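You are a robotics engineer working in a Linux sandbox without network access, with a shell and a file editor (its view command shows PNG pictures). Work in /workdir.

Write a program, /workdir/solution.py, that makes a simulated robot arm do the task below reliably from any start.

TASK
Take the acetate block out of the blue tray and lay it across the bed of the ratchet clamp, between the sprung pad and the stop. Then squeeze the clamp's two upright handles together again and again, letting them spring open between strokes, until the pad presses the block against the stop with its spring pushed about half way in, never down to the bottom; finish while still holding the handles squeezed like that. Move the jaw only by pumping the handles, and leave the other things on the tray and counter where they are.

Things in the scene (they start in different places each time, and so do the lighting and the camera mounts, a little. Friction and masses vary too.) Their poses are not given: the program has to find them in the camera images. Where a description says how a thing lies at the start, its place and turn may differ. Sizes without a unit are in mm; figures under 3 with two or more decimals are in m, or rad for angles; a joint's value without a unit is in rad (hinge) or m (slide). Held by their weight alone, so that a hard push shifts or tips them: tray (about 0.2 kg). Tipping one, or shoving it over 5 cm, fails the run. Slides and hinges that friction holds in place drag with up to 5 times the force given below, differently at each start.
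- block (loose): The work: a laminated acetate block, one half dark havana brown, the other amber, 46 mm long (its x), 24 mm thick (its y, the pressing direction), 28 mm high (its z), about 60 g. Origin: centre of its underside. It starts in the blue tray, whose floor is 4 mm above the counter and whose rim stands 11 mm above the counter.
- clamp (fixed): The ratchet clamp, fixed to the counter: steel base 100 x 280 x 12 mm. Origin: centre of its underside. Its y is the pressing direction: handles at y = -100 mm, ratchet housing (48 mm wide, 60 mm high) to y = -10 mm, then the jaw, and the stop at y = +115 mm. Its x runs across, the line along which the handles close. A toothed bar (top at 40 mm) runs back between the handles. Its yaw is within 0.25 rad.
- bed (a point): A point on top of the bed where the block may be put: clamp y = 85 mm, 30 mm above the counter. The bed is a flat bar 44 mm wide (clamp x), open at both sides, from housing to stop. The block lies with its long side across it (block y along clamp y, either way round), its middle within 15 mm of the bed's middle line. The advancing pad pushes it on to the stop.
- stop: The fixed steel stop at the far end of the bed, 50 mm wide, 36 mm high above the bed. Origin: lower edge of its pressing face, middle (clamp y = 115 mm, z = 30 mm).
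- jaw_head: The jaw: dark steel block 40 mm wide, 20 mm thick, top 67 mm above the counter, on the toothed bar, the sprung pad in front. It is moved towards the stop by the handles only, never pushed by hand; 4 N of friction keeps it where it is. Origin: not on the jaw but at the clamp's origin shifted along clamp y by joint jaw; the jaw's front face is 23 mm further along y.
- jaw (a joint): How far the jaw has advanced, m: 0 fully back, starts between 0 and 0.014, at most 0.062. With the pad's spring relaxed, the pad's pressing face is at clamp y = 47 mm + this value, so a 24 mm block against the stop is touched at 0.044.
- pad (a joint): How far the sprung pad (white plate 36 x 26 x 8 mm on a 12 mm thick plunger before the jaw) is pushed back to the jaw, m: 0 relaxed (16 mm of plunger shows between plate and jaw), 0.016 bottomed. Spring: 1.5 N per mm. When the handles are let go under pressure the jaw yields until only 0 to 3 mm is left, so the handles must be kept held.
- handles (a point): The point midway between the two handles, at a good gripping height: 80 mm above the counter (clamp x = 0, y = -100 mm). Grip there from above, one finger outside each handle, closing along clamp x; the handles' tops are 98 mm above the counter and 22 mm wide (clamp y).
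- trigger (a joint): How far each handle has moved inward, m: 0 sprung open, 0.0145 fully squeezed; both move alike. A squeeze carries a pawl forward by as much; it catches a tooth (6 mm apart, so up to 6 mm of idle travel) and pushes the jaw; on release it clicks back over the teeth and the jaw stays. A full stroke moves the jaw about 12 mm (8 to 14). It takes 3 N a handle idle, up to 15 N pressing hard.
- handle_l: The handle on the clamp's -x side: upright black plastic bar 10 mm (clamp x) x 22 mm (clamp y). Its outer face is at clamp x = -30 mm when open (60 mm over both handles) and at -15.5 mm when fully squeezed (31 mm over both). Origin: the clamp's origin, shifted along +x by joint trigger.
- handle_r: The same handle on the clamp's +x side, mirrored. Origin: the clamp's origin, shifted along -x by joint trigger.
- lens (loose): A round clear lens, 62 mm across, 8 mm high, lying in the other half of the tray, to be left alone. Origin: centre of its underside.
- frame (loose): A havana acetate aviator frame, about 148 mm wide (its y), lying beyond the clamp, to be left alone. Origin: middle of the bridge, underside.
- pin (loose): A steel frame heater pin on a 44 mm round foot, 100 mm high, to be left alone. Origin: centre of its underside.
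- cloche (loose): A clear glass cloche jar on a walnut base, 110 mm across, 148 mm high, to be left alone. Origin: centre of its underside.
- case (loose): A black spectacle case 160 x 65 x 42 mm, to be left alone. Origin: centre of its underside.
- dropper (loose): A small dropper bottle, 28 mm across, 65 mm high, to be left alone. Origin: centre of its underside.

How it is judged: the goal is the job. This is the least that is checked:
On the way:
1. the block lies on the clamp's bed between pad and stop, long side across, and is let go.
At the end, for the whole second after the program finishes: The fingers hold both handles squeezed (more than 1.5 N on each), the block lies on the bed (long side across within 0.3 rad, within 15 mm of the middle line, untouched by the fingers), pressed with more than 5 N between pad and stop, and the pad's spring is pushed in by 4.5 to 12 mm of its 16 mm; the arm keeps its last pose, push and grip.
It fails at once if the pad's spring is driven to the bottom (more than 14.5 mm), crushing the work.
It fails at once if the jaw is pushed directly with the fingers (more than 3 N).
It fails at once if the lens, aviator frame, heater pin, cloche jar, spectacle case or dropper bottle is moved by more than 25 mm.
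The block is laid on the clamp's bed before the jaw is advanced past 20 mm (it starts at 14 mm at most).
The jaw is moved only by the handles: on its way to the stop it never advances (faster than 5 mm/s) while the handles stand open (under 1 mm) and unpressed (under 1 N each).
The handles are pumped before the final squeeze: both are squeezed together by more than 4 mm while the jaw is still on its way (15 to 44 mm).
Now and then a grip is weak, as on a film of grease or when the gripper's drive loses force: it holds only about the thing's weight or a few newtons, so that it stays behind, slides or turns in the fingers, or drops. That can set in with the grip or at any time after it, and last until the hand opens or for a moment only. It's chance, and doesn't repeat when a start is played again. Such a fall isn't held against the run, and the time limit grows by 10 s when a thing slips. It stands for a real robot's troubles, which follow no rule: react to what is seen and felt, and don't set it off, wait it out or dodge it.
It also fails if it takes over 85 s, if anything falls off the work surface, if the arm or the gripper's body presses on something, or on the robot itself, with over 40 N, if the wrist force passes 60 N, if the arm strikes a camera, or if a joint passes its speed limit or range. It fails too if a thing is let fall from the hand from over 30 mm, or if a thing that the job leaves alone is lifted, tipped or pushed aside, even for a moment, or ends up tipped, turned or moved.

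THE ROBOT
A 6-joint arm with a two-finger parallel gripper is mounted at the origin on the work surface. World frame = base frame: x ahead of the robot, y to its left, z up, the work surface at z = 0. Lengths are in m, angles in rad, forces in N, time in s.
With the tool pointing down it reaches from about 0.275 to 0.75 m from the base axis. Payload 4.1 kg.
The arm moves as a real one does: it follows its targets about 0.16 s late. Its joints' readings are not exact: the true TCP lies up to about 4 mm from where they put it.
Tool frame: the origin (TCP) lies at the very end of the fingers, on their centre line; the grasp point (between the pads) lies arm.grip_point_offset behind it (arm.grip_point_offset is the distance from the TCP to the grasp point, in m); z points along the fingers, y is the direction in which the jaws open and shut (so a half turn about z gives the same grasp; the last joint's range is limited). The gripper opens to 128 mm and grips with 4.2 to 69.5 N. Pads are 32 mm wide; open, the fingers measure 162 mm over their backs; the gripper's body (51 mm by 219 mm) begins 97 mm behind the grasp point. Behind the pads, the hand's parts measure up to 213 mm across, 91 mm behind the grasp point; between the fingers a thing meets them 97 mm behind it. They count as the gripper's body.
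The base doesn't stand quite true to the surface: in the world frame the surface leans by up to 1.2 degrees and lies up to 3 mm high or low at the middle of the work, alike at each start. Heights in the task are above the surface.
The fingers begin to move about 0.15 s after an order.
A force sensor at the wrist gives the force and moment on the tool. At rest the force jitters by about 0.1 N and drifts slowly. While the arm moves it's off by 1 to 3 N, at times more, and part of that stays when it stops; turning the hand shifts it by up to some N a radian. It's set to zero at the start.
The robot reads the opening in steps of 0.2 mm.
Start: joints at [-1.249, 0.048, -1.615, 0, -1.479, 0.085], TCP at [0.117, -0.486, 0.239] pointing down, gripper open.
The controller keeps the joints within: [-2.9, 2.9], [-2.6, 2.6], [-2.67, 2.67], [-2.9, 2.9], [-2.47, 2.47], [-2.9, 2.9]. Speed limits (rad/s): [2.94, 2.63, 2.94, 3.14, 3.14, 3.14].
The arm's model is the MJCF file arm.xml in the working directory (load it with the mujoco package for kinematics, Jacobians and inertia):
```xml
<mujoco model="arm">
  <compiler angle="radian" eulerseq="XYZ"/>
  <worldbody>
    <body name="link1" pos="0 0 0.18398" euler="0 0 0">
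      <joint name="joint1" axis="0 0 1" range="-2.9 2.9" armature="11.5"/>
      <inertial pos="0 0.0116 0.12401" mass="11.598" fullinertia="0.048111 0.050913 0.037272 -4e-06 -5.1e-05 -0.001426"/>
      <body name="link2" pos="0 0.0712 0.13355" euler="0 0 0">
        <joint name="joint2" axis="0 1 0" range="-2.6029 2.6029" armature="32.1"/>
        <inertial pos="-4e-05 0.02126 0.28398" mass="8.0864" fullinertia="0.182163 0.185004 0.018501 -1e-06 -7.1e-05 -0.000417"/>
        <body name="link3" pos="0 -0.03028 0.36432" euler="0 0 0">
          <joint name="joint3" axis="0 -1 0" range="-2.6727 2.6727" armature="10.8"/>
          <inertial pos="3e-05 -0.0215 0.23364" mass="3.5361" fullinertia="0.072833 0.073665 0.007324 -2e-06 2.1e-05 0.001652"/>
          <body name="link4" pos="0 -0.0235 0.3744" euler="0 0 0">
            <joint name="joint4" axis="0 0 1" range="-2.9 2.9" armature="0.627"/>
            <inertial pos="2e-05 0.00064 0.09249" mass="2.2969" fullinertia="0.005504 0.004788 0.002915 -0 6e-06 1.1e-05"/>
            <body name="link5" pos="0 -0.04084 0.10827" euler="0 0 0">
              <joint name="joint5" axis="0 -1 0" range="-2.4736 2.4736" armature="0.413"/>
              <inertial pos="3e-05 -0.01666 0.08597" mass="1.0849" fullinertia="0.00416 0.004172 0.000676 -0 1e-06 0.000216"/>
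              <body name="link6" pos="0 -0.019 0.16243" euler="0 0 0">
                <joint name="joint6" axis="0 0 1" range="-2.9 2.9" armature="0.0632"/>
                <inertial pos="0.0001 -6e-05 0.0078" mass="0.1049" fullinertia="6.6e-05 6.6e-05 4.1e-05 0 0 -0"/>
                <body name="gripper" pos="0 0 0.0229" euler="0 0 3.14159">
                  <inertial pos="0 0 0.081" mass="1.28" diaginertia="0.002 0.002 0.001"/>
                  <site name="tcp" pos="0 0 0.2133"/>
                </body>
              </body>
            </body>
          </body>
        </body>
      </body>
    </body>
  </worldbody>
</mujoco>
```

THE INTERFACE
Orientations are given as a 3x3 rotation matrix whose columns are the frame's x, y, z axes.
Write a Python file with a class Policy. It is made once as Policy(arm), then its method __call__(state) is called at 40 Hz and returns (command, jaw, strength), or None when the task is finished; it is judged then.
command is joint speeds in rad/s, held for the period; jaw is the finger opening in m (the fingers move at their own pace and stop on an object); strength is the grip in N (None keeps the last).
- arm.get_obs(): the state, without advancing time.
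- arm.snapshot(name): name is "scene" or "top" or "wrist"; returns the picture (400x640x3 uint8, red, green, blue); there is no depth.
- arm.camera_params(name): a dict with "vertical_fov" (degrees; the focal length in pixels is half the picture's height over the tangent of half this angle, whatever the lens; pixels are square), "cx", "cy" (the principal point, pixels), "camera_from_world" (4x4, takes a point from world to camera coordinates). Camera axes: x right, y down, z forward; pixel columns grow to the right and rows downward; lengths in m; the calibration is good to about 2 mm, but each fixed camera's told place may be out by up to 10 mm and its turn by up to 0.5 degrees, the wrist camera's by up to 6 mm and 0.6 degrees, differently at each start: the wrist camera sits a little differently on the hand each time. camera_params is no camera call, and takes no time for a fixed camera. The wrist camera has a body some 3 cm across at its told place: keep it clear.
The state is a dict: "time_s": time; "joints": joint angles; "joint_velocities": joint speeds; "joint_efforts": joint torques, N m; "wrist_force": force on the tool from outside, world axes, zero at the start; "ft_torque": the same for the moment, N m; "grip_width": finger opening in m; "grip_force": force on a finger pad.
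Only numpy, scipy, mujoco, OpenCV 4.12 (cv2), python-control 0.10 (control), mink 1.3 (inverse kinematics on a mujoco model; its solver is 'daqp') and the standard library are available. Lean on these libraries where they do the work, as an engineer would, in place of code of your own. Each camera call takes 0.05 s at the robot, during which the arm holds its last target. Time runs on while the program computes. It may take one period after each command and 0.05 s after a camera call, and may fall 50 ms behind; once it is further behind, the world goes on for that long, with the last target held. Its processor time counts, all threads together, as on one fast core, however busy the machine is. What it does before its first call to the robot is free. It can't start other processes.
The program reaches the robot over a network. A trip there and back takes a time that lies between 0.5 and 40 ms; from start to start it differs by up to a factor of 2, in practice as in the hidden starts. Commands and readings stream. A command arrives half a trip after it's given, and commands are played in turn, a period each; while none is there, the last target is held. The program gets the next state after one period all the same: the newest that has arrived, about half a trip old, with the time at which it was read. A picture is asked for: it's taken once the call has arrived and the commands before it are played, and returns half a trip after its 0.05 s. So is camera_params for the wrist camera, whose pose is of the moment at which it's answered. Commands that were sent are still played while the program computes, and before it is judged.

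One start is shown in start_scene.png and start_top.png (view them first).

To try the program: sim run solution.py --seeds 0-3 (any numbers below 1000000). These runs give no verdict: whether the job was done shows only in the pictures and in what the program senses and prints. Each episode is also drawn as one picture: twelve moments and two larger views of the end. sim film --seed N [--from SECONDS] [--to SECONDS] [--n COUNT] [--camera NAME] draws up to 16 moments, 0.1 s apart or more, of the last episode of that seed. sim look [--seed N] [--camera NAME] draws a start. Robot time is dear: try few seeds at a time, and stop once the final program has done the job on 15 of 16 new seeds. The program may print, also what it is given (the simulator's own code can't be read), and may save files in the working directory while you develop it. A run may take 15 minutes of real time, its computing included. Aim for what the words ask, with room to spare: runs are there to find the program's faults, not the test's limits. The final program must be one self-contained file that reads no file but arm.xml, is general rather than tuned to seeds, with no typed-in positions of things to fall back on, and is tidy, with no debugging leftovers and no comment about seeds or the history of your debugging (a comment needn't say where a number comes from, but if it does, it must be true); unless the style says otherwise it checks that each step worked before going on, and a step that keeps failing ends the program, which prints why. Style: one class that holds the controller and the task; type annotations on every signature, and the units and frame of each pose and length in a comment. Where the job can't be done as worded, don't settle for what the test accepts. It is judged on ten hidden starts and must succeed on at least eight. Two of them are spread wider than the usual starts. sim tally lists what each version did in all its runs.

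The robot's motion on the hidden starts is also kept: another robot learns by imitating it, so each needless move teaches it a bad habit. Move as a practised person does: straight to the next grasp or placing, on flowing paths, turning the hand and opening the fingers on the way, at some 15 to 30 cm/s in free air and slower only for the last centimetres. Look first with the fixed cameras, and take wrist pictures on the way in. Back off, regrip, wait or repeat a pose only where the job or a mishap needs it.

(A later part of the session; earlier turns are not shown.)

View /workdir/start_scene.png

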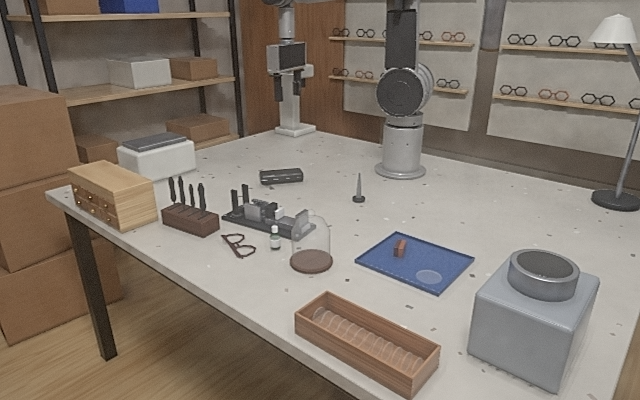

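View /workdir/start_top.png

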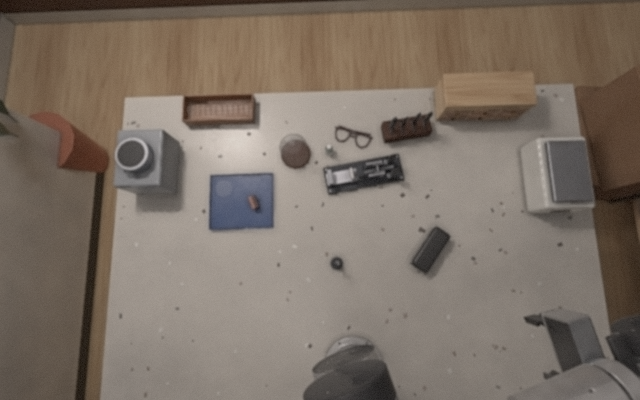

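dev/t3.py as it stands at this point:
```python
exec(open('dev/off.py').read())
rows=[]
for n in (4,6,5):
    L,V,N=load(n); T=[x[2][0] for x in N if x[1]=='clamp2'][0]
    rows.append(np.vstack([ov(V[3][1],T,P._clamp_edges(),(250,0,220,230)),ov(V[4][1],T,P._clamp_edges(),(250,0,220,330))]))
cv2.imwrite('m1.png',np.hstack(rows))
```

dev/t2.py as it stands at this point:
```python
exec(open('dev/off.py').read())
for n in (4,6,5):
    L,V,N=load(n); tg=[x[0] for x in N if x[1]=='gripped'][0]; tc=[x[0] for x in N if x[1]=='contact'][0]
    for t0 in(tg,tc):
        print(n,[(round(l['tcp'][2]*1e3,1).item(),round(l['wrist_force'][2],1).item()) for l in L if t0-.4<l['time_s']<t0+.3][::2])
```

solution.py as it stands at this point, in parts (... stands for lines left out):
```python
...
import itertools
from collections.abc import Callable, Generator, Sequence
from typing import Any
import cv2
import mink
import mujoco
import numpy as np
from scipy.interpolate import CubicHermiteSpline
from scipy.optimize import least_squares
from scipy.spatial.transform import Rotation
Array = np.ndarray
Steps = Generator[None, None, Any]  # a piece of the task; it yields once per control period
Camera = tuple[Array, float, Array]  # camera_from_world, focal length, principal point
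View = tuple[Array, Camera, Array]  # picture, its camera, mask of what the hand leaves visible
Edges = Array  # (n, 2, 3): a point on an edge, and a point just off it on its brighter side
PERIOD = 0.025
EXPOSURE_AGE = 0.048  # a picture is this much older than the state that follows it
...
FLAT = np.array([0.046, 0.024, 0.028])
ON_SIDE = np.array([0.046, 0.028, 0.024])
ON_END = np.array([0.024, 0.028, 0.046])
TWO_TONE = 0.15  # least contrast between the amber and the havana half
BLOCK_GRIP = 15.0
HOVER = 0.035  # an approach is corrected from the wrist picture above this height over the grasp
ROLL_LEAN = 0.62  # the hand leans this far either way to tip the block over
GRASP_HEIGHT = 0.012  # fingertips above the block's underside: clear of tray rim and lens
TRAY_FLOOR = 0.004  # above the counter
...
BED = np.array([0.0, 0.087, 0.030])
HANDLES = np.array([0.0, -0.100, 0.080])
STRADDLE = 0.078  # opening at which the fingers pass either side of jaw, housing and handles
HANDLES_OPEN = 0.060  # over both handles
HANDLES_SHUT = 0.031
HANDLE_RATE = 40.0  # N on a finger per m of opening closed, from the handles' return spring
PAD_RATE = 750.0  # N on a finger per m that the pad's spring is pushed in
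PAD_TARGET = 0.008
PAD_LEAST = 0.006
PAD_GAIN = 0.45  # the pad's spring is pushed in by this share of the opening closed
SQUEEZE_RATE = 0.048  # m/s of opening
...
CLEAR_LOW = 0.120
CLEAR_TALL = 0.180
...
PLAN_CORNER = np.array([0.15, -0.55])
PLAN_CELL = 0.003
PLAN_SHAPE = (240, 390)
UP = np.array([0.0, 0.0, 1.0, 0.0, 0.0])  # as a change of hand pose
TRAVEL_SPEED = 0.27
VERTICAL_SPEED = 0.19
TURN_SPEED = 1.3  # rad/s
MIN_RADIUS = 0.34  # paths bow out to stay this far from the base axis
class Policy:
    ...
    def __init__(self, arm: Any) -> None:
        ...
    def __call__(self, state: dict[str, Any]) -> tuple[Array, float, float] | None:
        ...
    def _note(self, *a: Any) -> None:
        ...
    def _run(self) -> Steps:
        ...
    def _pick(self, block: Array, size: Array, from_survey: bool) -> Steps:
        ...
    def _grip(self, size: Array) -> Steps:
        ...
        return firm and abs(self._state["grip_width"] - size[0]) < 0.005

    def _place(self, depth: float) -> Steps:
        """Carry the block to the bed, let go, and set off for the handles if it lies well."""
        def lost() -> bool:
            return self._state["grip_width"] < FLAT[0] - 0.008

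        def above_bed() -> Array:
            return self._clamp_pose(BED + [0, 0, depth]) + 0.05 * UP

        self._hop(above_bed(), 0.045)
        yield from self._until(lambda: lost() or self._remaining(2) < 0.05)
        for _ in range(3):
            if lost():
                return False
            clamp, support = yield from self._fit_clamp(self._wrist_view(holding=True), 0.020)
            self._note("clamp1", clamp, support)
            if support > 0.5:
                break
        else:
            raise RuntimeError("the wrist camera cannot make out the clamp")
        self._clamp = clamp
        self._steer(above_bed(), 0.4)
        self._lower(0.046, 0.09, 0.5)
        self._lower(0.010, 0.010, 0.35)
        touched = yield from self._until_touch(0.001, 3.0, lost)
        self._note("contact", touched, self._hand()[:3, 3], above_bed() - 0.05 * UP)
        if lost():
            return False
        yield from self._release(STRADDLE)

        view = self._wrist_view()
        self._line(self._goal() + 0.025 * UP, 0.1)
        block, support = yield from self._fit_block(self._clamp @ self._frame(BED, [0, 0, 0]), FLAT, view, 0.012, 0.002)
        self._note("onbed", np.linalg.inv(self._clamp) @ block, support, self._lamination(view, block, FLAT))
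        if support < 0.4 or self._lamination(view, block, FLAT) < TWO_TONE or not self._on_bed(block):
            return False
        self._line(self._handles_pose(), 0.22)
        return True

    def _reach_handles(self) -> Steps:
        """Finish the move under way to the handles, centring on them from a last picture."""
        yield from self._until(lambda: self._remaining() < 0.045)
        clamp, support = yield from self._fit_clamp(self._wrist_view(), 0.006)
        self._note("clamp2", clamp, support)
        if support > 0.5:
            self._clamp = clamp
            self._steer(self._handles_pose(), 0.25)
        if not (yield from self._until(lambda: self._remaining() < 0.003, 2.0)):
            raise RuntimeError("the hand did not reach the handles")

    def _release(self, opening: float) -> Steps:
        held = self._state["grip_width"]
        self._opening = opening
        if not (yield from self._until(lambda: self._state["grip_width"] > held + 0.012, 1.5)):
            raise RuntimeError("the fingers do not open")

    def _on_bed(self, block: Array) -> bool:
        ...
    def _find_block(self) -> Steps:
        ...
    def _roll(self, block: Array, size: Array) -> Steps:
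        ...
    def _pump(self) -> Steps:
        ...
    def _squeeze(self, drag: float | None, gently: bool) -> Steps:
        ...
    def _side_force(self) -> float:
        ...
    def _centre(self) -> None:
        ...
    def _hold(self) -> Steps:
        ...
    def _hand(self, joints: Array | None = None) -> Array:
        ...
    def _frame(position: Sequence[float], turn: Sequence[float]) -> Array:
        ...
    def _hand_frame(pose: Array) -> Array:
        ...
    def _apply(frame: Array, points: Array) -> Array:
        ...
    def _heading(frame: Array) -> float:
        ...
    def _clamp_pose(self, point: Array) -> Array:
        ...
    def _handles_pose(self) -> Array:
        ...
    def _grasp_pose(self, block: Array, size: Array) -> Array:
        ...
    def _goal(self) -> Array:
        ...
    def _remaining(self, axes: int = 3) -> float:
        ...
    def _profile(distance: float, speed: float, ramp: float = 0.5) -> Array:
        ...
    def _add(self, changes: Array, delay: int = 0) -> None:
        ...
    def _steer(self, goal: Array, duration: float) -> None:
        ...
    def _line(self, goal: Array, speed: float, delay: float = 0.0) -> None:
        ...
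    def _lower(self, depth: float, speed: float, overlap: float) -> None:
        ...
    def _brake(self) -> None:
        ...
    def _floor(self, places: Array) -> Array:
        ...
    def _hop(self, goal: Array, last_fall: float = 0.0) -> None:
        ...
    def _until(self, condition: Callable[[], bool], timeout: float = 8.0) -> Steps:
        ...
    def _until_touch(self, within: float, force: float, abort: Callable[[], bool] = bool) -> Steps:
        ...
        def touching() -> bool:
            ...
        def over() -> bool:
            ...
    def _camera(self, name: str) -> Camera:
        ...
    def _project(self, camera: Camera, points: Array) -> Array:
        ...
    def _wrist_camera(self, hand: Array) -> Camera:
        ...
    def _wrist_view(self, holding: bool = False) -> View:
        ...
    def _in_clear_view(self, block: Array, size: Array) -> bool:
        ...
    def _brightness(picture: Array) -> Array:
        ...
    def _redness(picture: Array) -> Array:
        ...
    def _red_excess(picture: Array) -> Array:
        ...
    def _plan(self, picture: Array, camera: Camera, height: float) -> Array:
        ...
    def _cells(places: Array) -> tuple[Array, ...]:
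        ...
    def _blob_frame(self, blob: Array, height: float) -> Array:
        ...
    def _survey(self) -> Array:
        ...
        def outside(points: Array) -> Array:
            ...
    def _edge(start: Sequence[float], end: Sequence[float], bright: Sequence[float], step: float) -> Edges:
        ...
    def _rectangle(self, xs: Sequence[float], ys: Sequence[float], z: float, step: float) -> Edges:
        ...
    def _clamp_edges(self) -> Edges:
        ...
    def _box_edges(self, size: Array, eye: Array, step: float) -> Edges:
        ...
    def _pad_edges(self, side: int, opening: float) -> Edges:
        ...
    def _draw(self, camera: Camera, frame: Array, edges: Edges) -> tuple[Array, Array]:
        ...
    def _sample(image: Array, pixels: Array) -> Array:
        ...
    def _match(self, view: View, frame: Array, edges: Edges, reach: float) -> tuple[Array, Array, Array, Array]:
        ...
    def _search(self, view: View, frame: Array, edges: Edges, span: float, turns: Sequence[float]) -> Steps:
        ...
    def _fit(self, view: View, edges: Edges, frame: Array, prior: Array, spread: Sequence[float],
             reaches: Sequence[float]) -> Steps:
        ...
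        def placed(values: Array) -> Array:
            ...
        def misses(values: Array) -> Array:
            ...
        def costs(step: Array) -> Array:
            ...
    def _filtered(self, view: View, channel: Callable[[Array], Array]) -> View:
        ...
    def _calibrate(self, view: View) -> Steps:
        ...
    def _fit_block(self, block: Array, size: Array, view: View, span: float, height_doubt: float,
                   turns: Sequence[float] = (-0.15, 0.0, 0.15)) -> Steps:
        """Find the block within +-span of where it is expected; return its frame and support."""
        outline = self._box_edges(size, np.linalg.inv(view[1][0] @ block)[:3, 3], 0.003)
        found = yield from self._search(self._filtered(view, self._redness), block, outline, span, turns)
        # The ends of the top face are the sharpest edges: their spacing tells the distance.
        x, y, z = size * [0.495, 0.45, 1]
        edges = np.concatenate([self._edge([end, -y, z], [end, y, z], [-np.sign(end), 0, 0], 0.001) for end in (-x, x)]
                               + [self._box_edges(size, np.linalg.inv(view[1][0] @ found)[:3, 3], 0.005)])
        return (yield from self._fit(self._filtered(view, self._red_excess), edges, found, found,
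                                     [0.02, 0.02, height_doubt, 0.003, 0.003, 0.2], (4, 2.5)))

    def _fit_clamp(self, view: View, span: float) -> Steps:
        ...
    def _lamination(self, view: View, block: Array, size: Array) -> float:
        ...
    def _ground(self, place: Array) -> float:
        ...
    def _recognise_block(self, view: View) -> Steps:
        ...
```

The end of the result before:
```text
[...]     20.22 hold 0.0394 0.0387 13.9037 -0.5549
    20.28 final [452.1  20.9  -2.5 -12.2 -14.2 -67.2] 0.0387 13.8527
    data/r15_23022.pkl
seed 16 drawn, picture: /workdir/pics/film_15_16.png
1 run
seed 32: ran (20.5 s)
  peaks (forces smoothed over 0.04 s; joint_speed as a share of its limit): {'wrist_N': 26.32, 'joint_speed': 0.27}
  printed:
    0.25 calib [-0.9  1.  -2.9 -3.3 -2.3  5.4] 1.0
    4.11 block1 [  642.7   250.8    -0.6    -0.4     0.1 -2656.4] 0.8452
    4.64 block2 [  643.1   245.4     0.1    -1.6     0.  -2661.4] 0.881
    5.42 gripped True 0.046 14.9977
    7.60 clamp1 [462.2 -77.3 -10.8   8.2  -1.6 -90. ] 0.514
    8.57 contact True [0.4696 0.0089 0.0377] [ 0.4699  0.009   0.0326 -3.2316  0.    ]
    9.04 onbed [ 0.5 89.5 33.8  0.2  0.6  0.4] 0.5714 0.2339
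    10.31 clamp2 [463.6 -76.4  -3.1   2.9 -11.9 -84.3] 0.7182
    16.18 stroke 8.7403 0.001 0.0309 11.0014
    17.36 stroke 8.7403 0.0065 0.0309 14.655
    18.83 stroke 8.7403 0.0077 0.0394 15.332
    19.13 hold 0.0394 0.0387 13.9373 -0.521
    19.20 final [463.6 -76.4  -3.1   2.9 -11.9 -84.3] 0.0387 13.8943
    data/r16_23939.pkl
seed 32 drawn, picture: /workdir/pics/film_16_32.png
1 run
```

```bash
cd /workdir; cat > dev/t3.py <<'E'
exec(open('dev/off.py').read())
rows=[]
for n in map(int,sys.argv[1:]):
    L,V,N=load(n); T=[x[2][0] for x in N if x[1]=='clamp1'][0]; B=[x[2][0] for x in N if x[1]=='block2'][0]
    rows.append(np.vstack([ov(V[2][1],B,P._box_edges(S.FLAT,np.linalg.inv(V[2][1][1][0]@B)[:3,3],.003),(250,150,240,150),2),ov(V[3][1],T,P._clamp_edges(),(250,0,240,320),2),ov(V[4][1],T,P._clamp_edges(),(250,0,240,330),2)]))
cv2.imwrite('m1.png',np.hstack(rows))
E
python dev/t3.py 13 15 16 12; sed -i 's/for n in (4,6,5)/for n in map(int,sys.argv[1:])/' dev/t2.py; python dev/t2.py 13 15 16
```

View /workdir/m1.png

```text
13 [(19.6, -0.5), (17.5, -0.2), (16.2, -0.4), (15.5, -0.3), (15.4, -0.0), (15.4, -0.0), (15.4, 0.2), (15.4, 0.2), (15.4, 0.9), (15.4, 0.6), (15.4, 0.7), (15.4, 0.4), (15.5, -0.6), (16.0, -1.5)]
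13 [(45.0, -0.7), (44.7, -0.4), (44.5, -0.4), (44.1, -0.2), (43.5, -0.2), (42.9, -0.5), (42.1, -0.4), (41.4, -0.5), (40.8, 8.7), (40.7, 23.5), (40.7, 16.5), (40.7, 14.2), (40.6, 0.2), (40.5, 0.0)]
15 [(13.6, 0.1), (11.3, -0.2), (9.7, 0.1), (8.8, -0.3), (8.5, 0.0), (8.5, 0.2), (8.5, 0.4), (8.5, 0.4), (8.5, 0.8), (8.5, 0.8), (8.5, 0.7), (8.5, 0.6), (8.6, -0.7), (8.9, -1.0)]
15 [(37.8, 1.3), (37.3, 1.3), (36.8, 1.5), (36.3, 1.3), (35.7, 1.4), (35.2, 1.3), (34.7, 1.4), (34.2, 1.4), (33.9, 1.6), (33.6, 1.6), (33.4, 1.4), (33.4, 0.1), (33.3, 0.2), (33.3, 0.1)]
16 [(18.1, -0.3), (15.7, -0.2), (14.1, -0.1), (13.2, -0.4), (12.9, -0.3), (12.7, -0.3), (12.7, -0.1), (12.7, -0.2), (12.8, -0.0), (12.7, 0.0), (12.7, -0.0), (12.7, 0.1), (12.7, -0.0), (12.8, -0.9)]
16 [(65.4, -0.7), (60.9, -0.6), (56.8, -0.8), (52.7, -0.5), (48.8, -0.5), (45.2, -0.6), (42.0, -0.5), (39.4, -1.0), (37.7, 20.3), (37.1, 31.4), (37.1, 18.9), (37.2, 0.6), (37.4, 0.2), (37.6, 0.2)]
```

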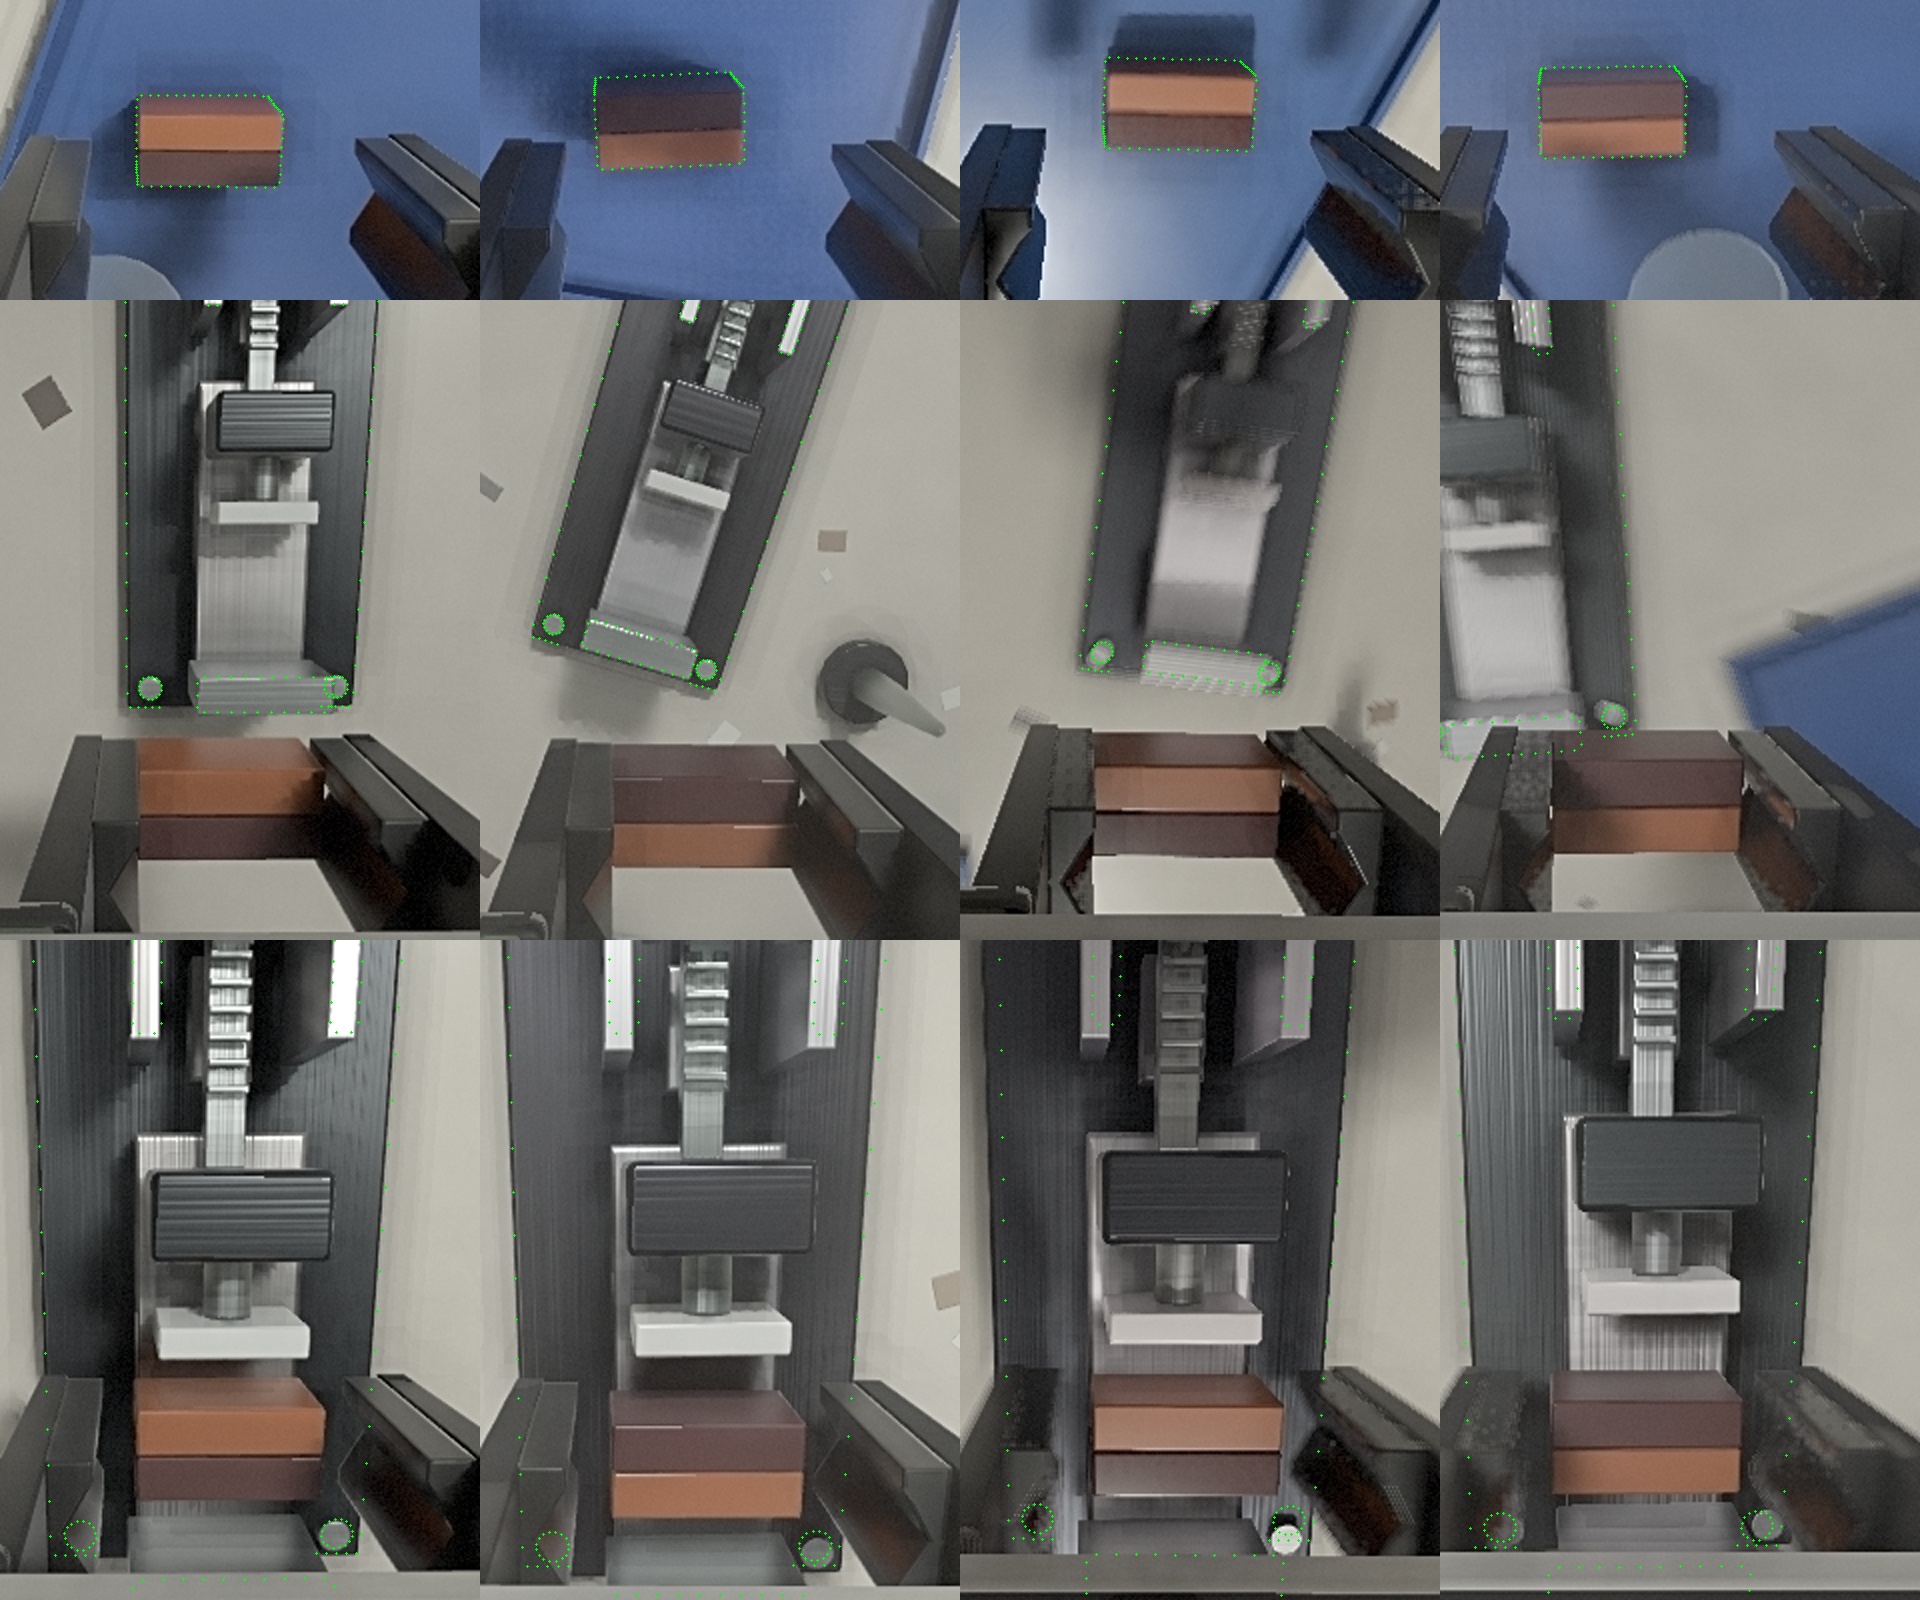

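```bash
cd /workdir; cat > dev/edit4.py <<'E'
exec(open('dev/ed.py').read())
rep('''        found = yield from self._search(self._filtered(view, self._redness), block, outline, span, turns)
''','''        alike = self._filtered(view, lambda picture: np.minimum(self._redness(picture), 0.3))  # both halves
        found = yield from self._search(alike, block, outline, span, turns)
''')
rep('''        def above_bed() -> Array:
            return self._clamp_pose(BED + [0, 0, depth]) + 0.05 * UP

        self._hop(above_bed(), 0.045)''','''        def above_bed(height: float) -> Array:
            return self._clamp_pose(BED + [0, 0, depth]) + height * UP

        self._hop(above_bed(0.05), 0.045)''')
between("        self._steer(above_bed(), 0.4)","        if lost():\n            return False\n        yield from self._release",'''        self._steer(above_bed(0.05), 0.4)
        self._lower(0.047, 0.09, 0.5)
        yield from self._until(lambda: lost() or self._remaining() < 0.055)
        yield from self._refine_clamp(lambda: above_bed(0.003), holding=True)
        self._lower(0.009, 0.009, 0.4)
        touched = yield from self._until_touch(0.001, 3.0, lost)
        self._note("contact", touched, self._hand()[:3, 3], above_bed(0))
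''')
between("        clamp, support = yield from self._fit_clamp(self._wrist_view(), 0.006)","        if not (yield from self._until(lambda: self._remaining() < 0.003, 2.0",'''        yield from self._refine_clamp(self._handles_pose, holding=False)
''')
rep('''    def _release(self''','''    def _refine_clamp(self, goal: Callable[[], Array], holding: bool) -> Steps:
        """Take a close look at the clamp, and steer to the hand pose that follows from it."""
        clamp, support = yield from self._fit_clamp(self._wrist_view(holding), 0.004)
        self._note("clamp2", clamp, support)
        if support > 0.55:
            self._clamp = clamp
            self._steer(goal(), 0.25)

    def _release(self''')
save()
E
python dev/edit4.py
cat > dev/t8.py <<'E'
exec(open('dev/off.py').read())
for n in range(7,17):
    L,V,N=load(n); P._clamp=[x[2][0] for x in N if x[1]=='clamp1'][0]; P._clamp,s=run(P._fit_clamp(V[4][1],.004))
    b,s2=run(P._fit_block(P._clamp@P._frame(S.BED,[0,0,0]),S.FLAT,V[4][1],.012,.002)); print(n,round(s,2),f(np.linalg.inv(P._clamp)@b),round(s2,2),round(P._lamination(V[4][1],b,S.FLAT),2))
E
python dev/t8.py
cat > dev/drop.py <<'E'
    def _place(s,depth):
        g=super()._place(depth); s.k=getattr(s,'k',0)+1; t=None
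        while True:
            try: next(g)
            except StopIteration as e: return e.value
            if s.k==1:
                if t is None and COND: t=s._state['time_s']; s._opening=.056; s._note('DROP',s._hand()[:3,3])
                if t is not None and s._state['time_s']>t+.15 and s._opening==.056: s._opening=.03
            yield
E
mk(){ (cat solution.py dev/logger.py; sed "s/COND/$1/" dev/drop.py) > dev/rund.py; }
mk 's._remaining(2)<.2'; sim run dev/rund.py --seeds 7-9 | grep -v 'stroke'
```

```text
7 1.0 [ 1.6 81.1 29.7 -0.1  0.9  8.5] 0.74 0.23
8 0.98 [-0.1 84.8 29.7  0.6  1.2 -5.7] 0.94 0.35
9 0.98 [ 0.8 84.7 29.4  0.5  1.  -3.8] 0.89 0.35
10 1.0 [ 1.9 83.5 31.4 -0.1  1.  11.3] 0.64 0.21
11 1.0 [ 0.1 84.2 29.8  0.6  1.   5.7] 0.96 0.32
12 0.96 [ 3.1 88.1 29.3 -0.1  0.1 -9.2] 0.81 0.31
13 0.98 [ 0.1 86.2 29.5  0.6  0.6 -1.5] 0.92 0.35
14 0.98 [ 0.8 86.1 29.8  0.4  1.1 -2.4] 0.81 0.34
15 0.98 [ 0.3 85.3 28.3  0.1  1.2 -4.7] 0.79 0.31
16 0.66 [-0.8 85.1 30.4  0.5  0.8 10. ] 0.79 0.23
seed 7: ran (41.59 s)
  peaks (forces smoothed over 0.04 s; joint_speed as a share of its limit): {'wrist_N': 32.64, 'joint_speed': 0.62}
  printed:
    0.26 calib [-1.8  1.4 -2.  -4.5 -1.6 -4.9] 1.0
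    4.14 block1 [ 513.4  348.6   -0.9    0.     0.  1244.5] 0.8554
    4.53 block2 [ 513.9  348.8   -2.2    0.     0.1 1255.8] 0.9762
    5.43 gripped True 0.046 15.0053
    6.68 DROP [0.5471 0.2476 0.1445]
    7.16 lost [0.5867 0.1059] [0.5808 0.1261 0.1439]
    8.37 hyp [0.046 0.024 0.028] [  555.3   133.5    -5.7     0.1    -0.  -2820.7] 0.869 0.0084
    8.54 hyp [0.046 0.028 0.024] [  555.7   132.     -2.9     0.1    -0.  -2821.8] 0.8111 0.009
    8.99 hyp [0.024 0.028 0.046] [  566.3   122.2    11.5     0.4     0.5 -1248. ] 0.6889 0.0079
    9.17 hyp [0.046 0.024 0.028] [ 763.3  133.     0.5    0.     0.3 3138.1] 0.1548 0.0115
    9.34 hyp [0.046 0.028 0.024] [ 759.3  135.8    0.7    0.1   -0.  2971.3] 0.1807 0.0156
    9.79 hyp [0.024 0.028 0.046] [  772.3   134.2    -0.8     0.1    -0.  -3118.8] 0.1928 0.0518
    11.84 gripped True 0.0588 11.2293
    11.84 lost [0.5594 0.1342] [0.5594 0.1342 0.0133]
    13.33 hyp [0.046 0.024 0.028] [  561.2   136.3    -6.2    -0.4     0.6 -2830.1] 0.8452 0.0136
    13.51 hyp [0.046 0.028 0.024] [  561.8   134.5    -3.      0.2     0.1 -2829.8] 0.8222 0.0083
    13.96 hyp [0.024 0.028 0.046] [  574.4   130.9    -0.     -0.     -0.  -2825.7] 0.4778 0.0166
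    14.15 block1 [  561.8   134.3    -2.7     0.2     0.2 -2831.4] 0.8111
    14.96 block2 [  562.3   134.5    -2.8    -0.1     0.1 -2825.4] 0.8333
    15.78 gripped True 0.046 15.006
    17.02 clamp1 [ 575.7  -32.2    2.1  -10.2   -7.7 -237.5] 0.9744
    17.62 clamp2 [ 575.5  -31.3   -1.3   -9.5  -11.9 -226.1] 0.95
    18.44 contact True [0.5956 0.0539 0.0413] [ 0.5946  0.0539  0.0406 -3.3676  0.    ]
    18.90 onbed [ 1.2 89.7 27.1  0.7  1.   9.7] 0.8571 0.0066
    18.90 lost [0.5948 0.0538] [0.5948 0.0538 0.0411]
    20.22 hyp [0.046 0.024 0.028] [ 595.7   55.9   26.5    0.7   -0.8 2918.1] 0.8333 0.0082
    20.39 hyp [0.046 0.028 0.024] [ 595.3   53.8   30.4    0.6   -0.1 2917.2] 0.8444 0.0216
    20.84 hyp [0.024 0.028 0.046] [ 604.7   45.3   27.9    1.    -0.1 2920.6] 0.4889 0.0011
    22.74 gripped True 0.046 15.0322
    25.34 lost [0.5956 0.0528] [0.5956 0.0528 0.0517]
    26.63 hyp [0.046 0.024 0.028] [ 593.6   46.2   30.7    0.4   -1.  2935.7] 0.8929 0.2604
    26.81 hyp [0.046 0.028 0.024] [ 593.    42.7   35.1    0.6   -0.  2936.9] 0.7667 0.3249
    27.26 hyp [0.024 0.028 0.046] [ 600.9   41.8   25.9    0.7   -0.3 2664.4] 0.2 0.1044
    27.43 hyp [0.046 0.024 0.028] [ 737.8  -44.3    0.     0.     0.  1745.2] 0.0 0.2734
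    27.61 hyp [0.046 0.028 0.024] [ 737.8  -44.3    0.     0.     0.  1745.2] 0.0 0.1207
    28.06 hyp [0.024 0.028 0.046] [722.5 -21.5  -0.2  -0.   -0.  688. ] 0.0222 0.0051
    28.23 hyp [0.046 0.024 0.028] [ 825.6 -128.9    0.4    0.    -0.  1551.6] 0.3784 0.6821
    28.41 hyp [0.046 0.028 0.024] [ 827.7 -129.3    0.3    0.    -0.  1550.1] 0.3721 0.6982
    28.86 hyp [0.024 0.028 0.046] [ 828.  -118.1    0.1   -0.    -0.  1561.2] 0.5238 0.0
    30.30 clamp2 [ 573.6  -30.9   -1.5   -9.7  -12.7 -225.4] 0.97
    40.23 hold 0.0394 0.0387 13.9606 -0.6225
    40.29 final [ 573.6  -30.9   -1.5   -9.7  -12.7 -225.4] 0.0387 13.9242
    data/r18_25225.pkl
seed 8: ran (18.52 s, 0.05 s of it while the program computed)
  peaks (forces smoothed over 0.04 s; joint_speed as a share of its limit): {'wrist_N': 1.94, 'joint_speed': 0.28}
  printed:
    0.30 calib [-2.3  2.6 -1.7 -3.2  0.   5.3] 0.9318
    3.57 block1 [ 506.8  264.9    6.4    0.5   -0.4 1887.5] 0.7024
    4.25 block2 [ 506.6  265.1   -0.2    0.1   -0.1 1877. ] 0.9643
    5.08 gripped True 0.046 15.006
    6.53 DROP [0.4753 0.112  0.2003]
    7.00 lost [ 0.4433 -0.03  ] [ 0.4479 -0.0098  0.1849]
    8.99 hyp [0.046 0.024 0.028] [ 342.     7.9   -0.     0.1    0.1 2890.5] 0.3651 0.3433
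    9.17 hyp [0.046 0.028 0.024] [ 340.5    7.7    0.3   -0.2   -0.  2834.4] 0.3492 0.3377
    9.62 hyp [0.024 0.028 0.046] [ 357.3    0.4   -0.    -0.    -0.1 2802.2] 0.2338 0.023
    9.79 hyp [0.046 0.024 0.028] [ 762.7  187.4    0.1    0.    -0.  3029.5] 0.15 0.0046
    9.97 hyp [0.046 0.028 0.024] [  764.3   185.1     0.      0.     -0.  -2891. ] 0.0357 0.0674
    10.42 hyp [0.024 0.028 0.046] [  761.3   186.7     0.1    -0.     -0.  -2789.1] 0.1 0.0
    10.59 hyp [0.046 0.024 0.028] [ 741.4  -19.7    0.     0.     0.  2090.1] 0.0 0.0203
    10.77 hyp [0.046 0.028 0.024] [ 743.3  -19.5    0.     0.     0.  2090.1] 0.0 0.0464
    11.22 hyp [0.024 0.028 0.046] [  750.7   -30.7     0.     -0.     -0.  -3093.1] 0.0 0.0
    12.50 hyp [0.046 0.024 0.028] [ 343.5    8.8   -1.9    0.1    0.1 2919.8] 0.3333 0.3236
    12.68 hyp [0.046 0.028 0.024] [ 342.6    6.6    0.9    0.     0.1 2914.5] 0.3333 0.3156
    13.12 hyp [0.024 0.028 0.046] [ 339.1   11.1   -0.    -0.     0.1 2851.4] 0.1444 0.0103
    13.30 hyp [0.046 0.024 0.028] [ 742.6  236.9    0.2   -0.1   -0.  1244.8] 0.2432 0.2055
    13.47 hyp [0.046 0.028 0.024] [ 744.6  236.8    0.2   -0.1   -0.  1222.6] 0.1591 0.2034
    13.93 hyp [0.024 0.028 0.046] [743.1 212.    0.   -0.   -0.  459.5] 0.3 0.0
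    15.78 hyp [0.046 0.024 0.028] [ 775.1 -193.4    0.     0.    -0.  1745.9] 0.2571 0.5834
    15.96 hyp [0.046 0.028 0.024] [ 775.7 -185.3    0.1   -0.     0.  1738. ] 0.1915 0.6141
    16.41 hyp [0.024 0.028 0.046] [ 775.7 -185.3    0.1    0.     0.  1732. ] 0.25 0.0
    16.58 hyp [0.046 0.024 0.028] [ 742.9  -47.    -0.    -0.    -0.  1753.1] 0.0119 0.2617
    16.76 hyp [0.046 0.028 0.024] [ 743.4  -44.8    0.     0.     0.  1753.1] 0.0 0.2961
    17.21 hyp [0.024 0.028 0.046] [  747.8   -35.9     0.     -0.     -0.  -3030.1] 0.0 0.0045
    Giving up: the block is nowhere to be seen
    data/r17_25230.pkl
seed 9: ran (42.07 s)
  peaks (forces smoothed over 0.04 s; joint_speed as a share of its limit): {'wrist_N': 32.71, 'joint_speed': 0.59}
  printed:
    0.25 calib [ 2.2  1.2 -2.  -1.6 -0.3 -0.1] 1.0
    3.76 block1 [ 515.1  324.2    0.1    0.5    0.3 1482.9] 0.7143
    4.44 block2 [ 515.8  324.5   -0.    -0.1    0.9 1449.1] 0.7976
    5.27 gripped True 0.046 15.0057
    6.99 DROP [0.5154 0.0941 0.2035]
    7.47 lost [ 0.5155 -0.0536] [ 0.5157 -0.0339  0.1827]
    9.42 hyp [0.046 0.024 0.028] [ 424.8  -47.    -4.9    0.2   -0.2 1779.6] 0.7381 0.0048
    9.59 hyp [0.046 0.028 0.024] [ 426.   -46.5   -2.6    0.3   -0.3 1780.2] 0.7333 0.0035
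    10.04 hyp [0.024 0.028 0.046] [ 437.6  -57.3   -0.     0.2   -0.2 1766.6] 0.3556 0.0039
    10.22 hyp [0.046 0.024 0.028] [ 822.1 -115.5    0.     0.     0.  1342.5] 0.0 0.4314
    10.39 hyp [0.046 0.028 0.024] [ 824.  -116.     0.     0.     0.  1342.5] 0.0 0.4182
    10.84 hyp [0.024 0.028 0.046] [ 823.9 -107.8    0.     0.     0.  1242.5] 0.0 0.0
    13.64 gripped True 0.0666 15.3863
    13.64 lost [ 0.4261 -0.0471] [ 0.4261 -0.0471  0.0127]
    15.11 hyp [0.046 0.024 0.028] [ 424.9  -45.5   -7.3   -0.1    0.9 1792.2] 0.881 0.0032
    15.28 hyp [0.046 0.028 0.024] [ 427.1  -45.    -3.3   -0.4    0.3 1788.2] 0.8333 0.0014
    15.73 hyp [0.024 0.028 0.046] [ 432.1  -32.4   -0.    -0.7    0.5 1805.1] 0.4778 0.0035
    15.93 block1 [ 422.9  -45.4   -2.4   -0.7    0.7 1790.6] 0.8111
    16.77 block2 [ 427.   -44.4   -4.8   -1.3    1.1 1778.3] 0.8333
    17.57 gripped True 0.046 15.0093
    19.03 clamp1 [ 524.1 -191.7    2.4  -19.4  -16.8  127.9] 0.9141
    19.98 clamp2 [ 524.5 -190.5   -0.1  -17.9  -11.9  145.9] 1.0
    20.85 contact True [ 0.5119 -0.1039  0.0405] [ 0.5113 -0.1037  0.041  -2.9956  0.    ]
    21.31 onbed [ 0.7 88.9 27.5  0.3  1.   3.7] 0.7262 0.035
    21.31 lost [ 0.5112 -0.1038] [ 0.5112 -0.1038  0.0403]
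    22.64 hyp [0.046 0.024 0.028] [  511.6  -103.5    28.3    -1.4    -0.4 -2986.1] 0.8333 0.0315
    22.82 hyp [0.046 0.028 0.024] [  511.8  -104.9    31.3    -1.     -0.  -2993.9] 0.8333 0.0444
    23.27 hyp [0.024 0.028 0.046] [  505.6  -108.3    30.6     0.1     0.  -3006.8] 0.3778 0.0075
    25.17 gripped True 0.0458 15.0246
    27.82 lost [ 0.5119 -0.1055] [ 0.5119 -0.1055  0.0509]
    29.07 hyp [0.046 0.024 0.028] [  511.   -107.8    30.5    -1.3     1.2 -2957.6] 0.8333 0.3429
    29.25 hyp [0.046 0.028 0.024] [  510.7  -105.4    35.1    -0.7    -0.1 -2947.3] 0.7556 0.2068
    29.70 hyp [0.024 0.028 0.046] [ 518.1 -110.3   29.5    0.7   -0.2 2866.5] 0.2556 0.2687
    29.88 hyp [0.046 0.024 0.028] [ 803.8 -222.3    0.1    0.    -0.  1345.8] 0.05 0.4778
    30.05 hyp [0.046 0.028 0.024] [ 801.8 -217.8    0.     0.     0.  1148. ] 0.0 0.4954
    30.50 hyp [0.024 0.028 0.046] [ 804.5 -222.1    0.1    0.    -0.  3047.4] 0.05 0.0
    31.93 clamp2 [ 522.4 -191.    -0.8  -22.3  -10.9  147.4] 0.9684
    40.71 hold 0.0394 0.0387 13.9595 -0.4082
    40.77 final [ 522.4 -191.    -0.8  -22.3  -10.9  147.4] 0.0387 13.9193
    data/r19_25226.pkl
seed 7 drawn, picture: /workdir/pics/film_19_7.png
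seed 8 drawn, picture: /workdir/pics/film_19_8.png
seed 9 drawn, picture: /workdir/pics/film_19_9.png
3 run
```

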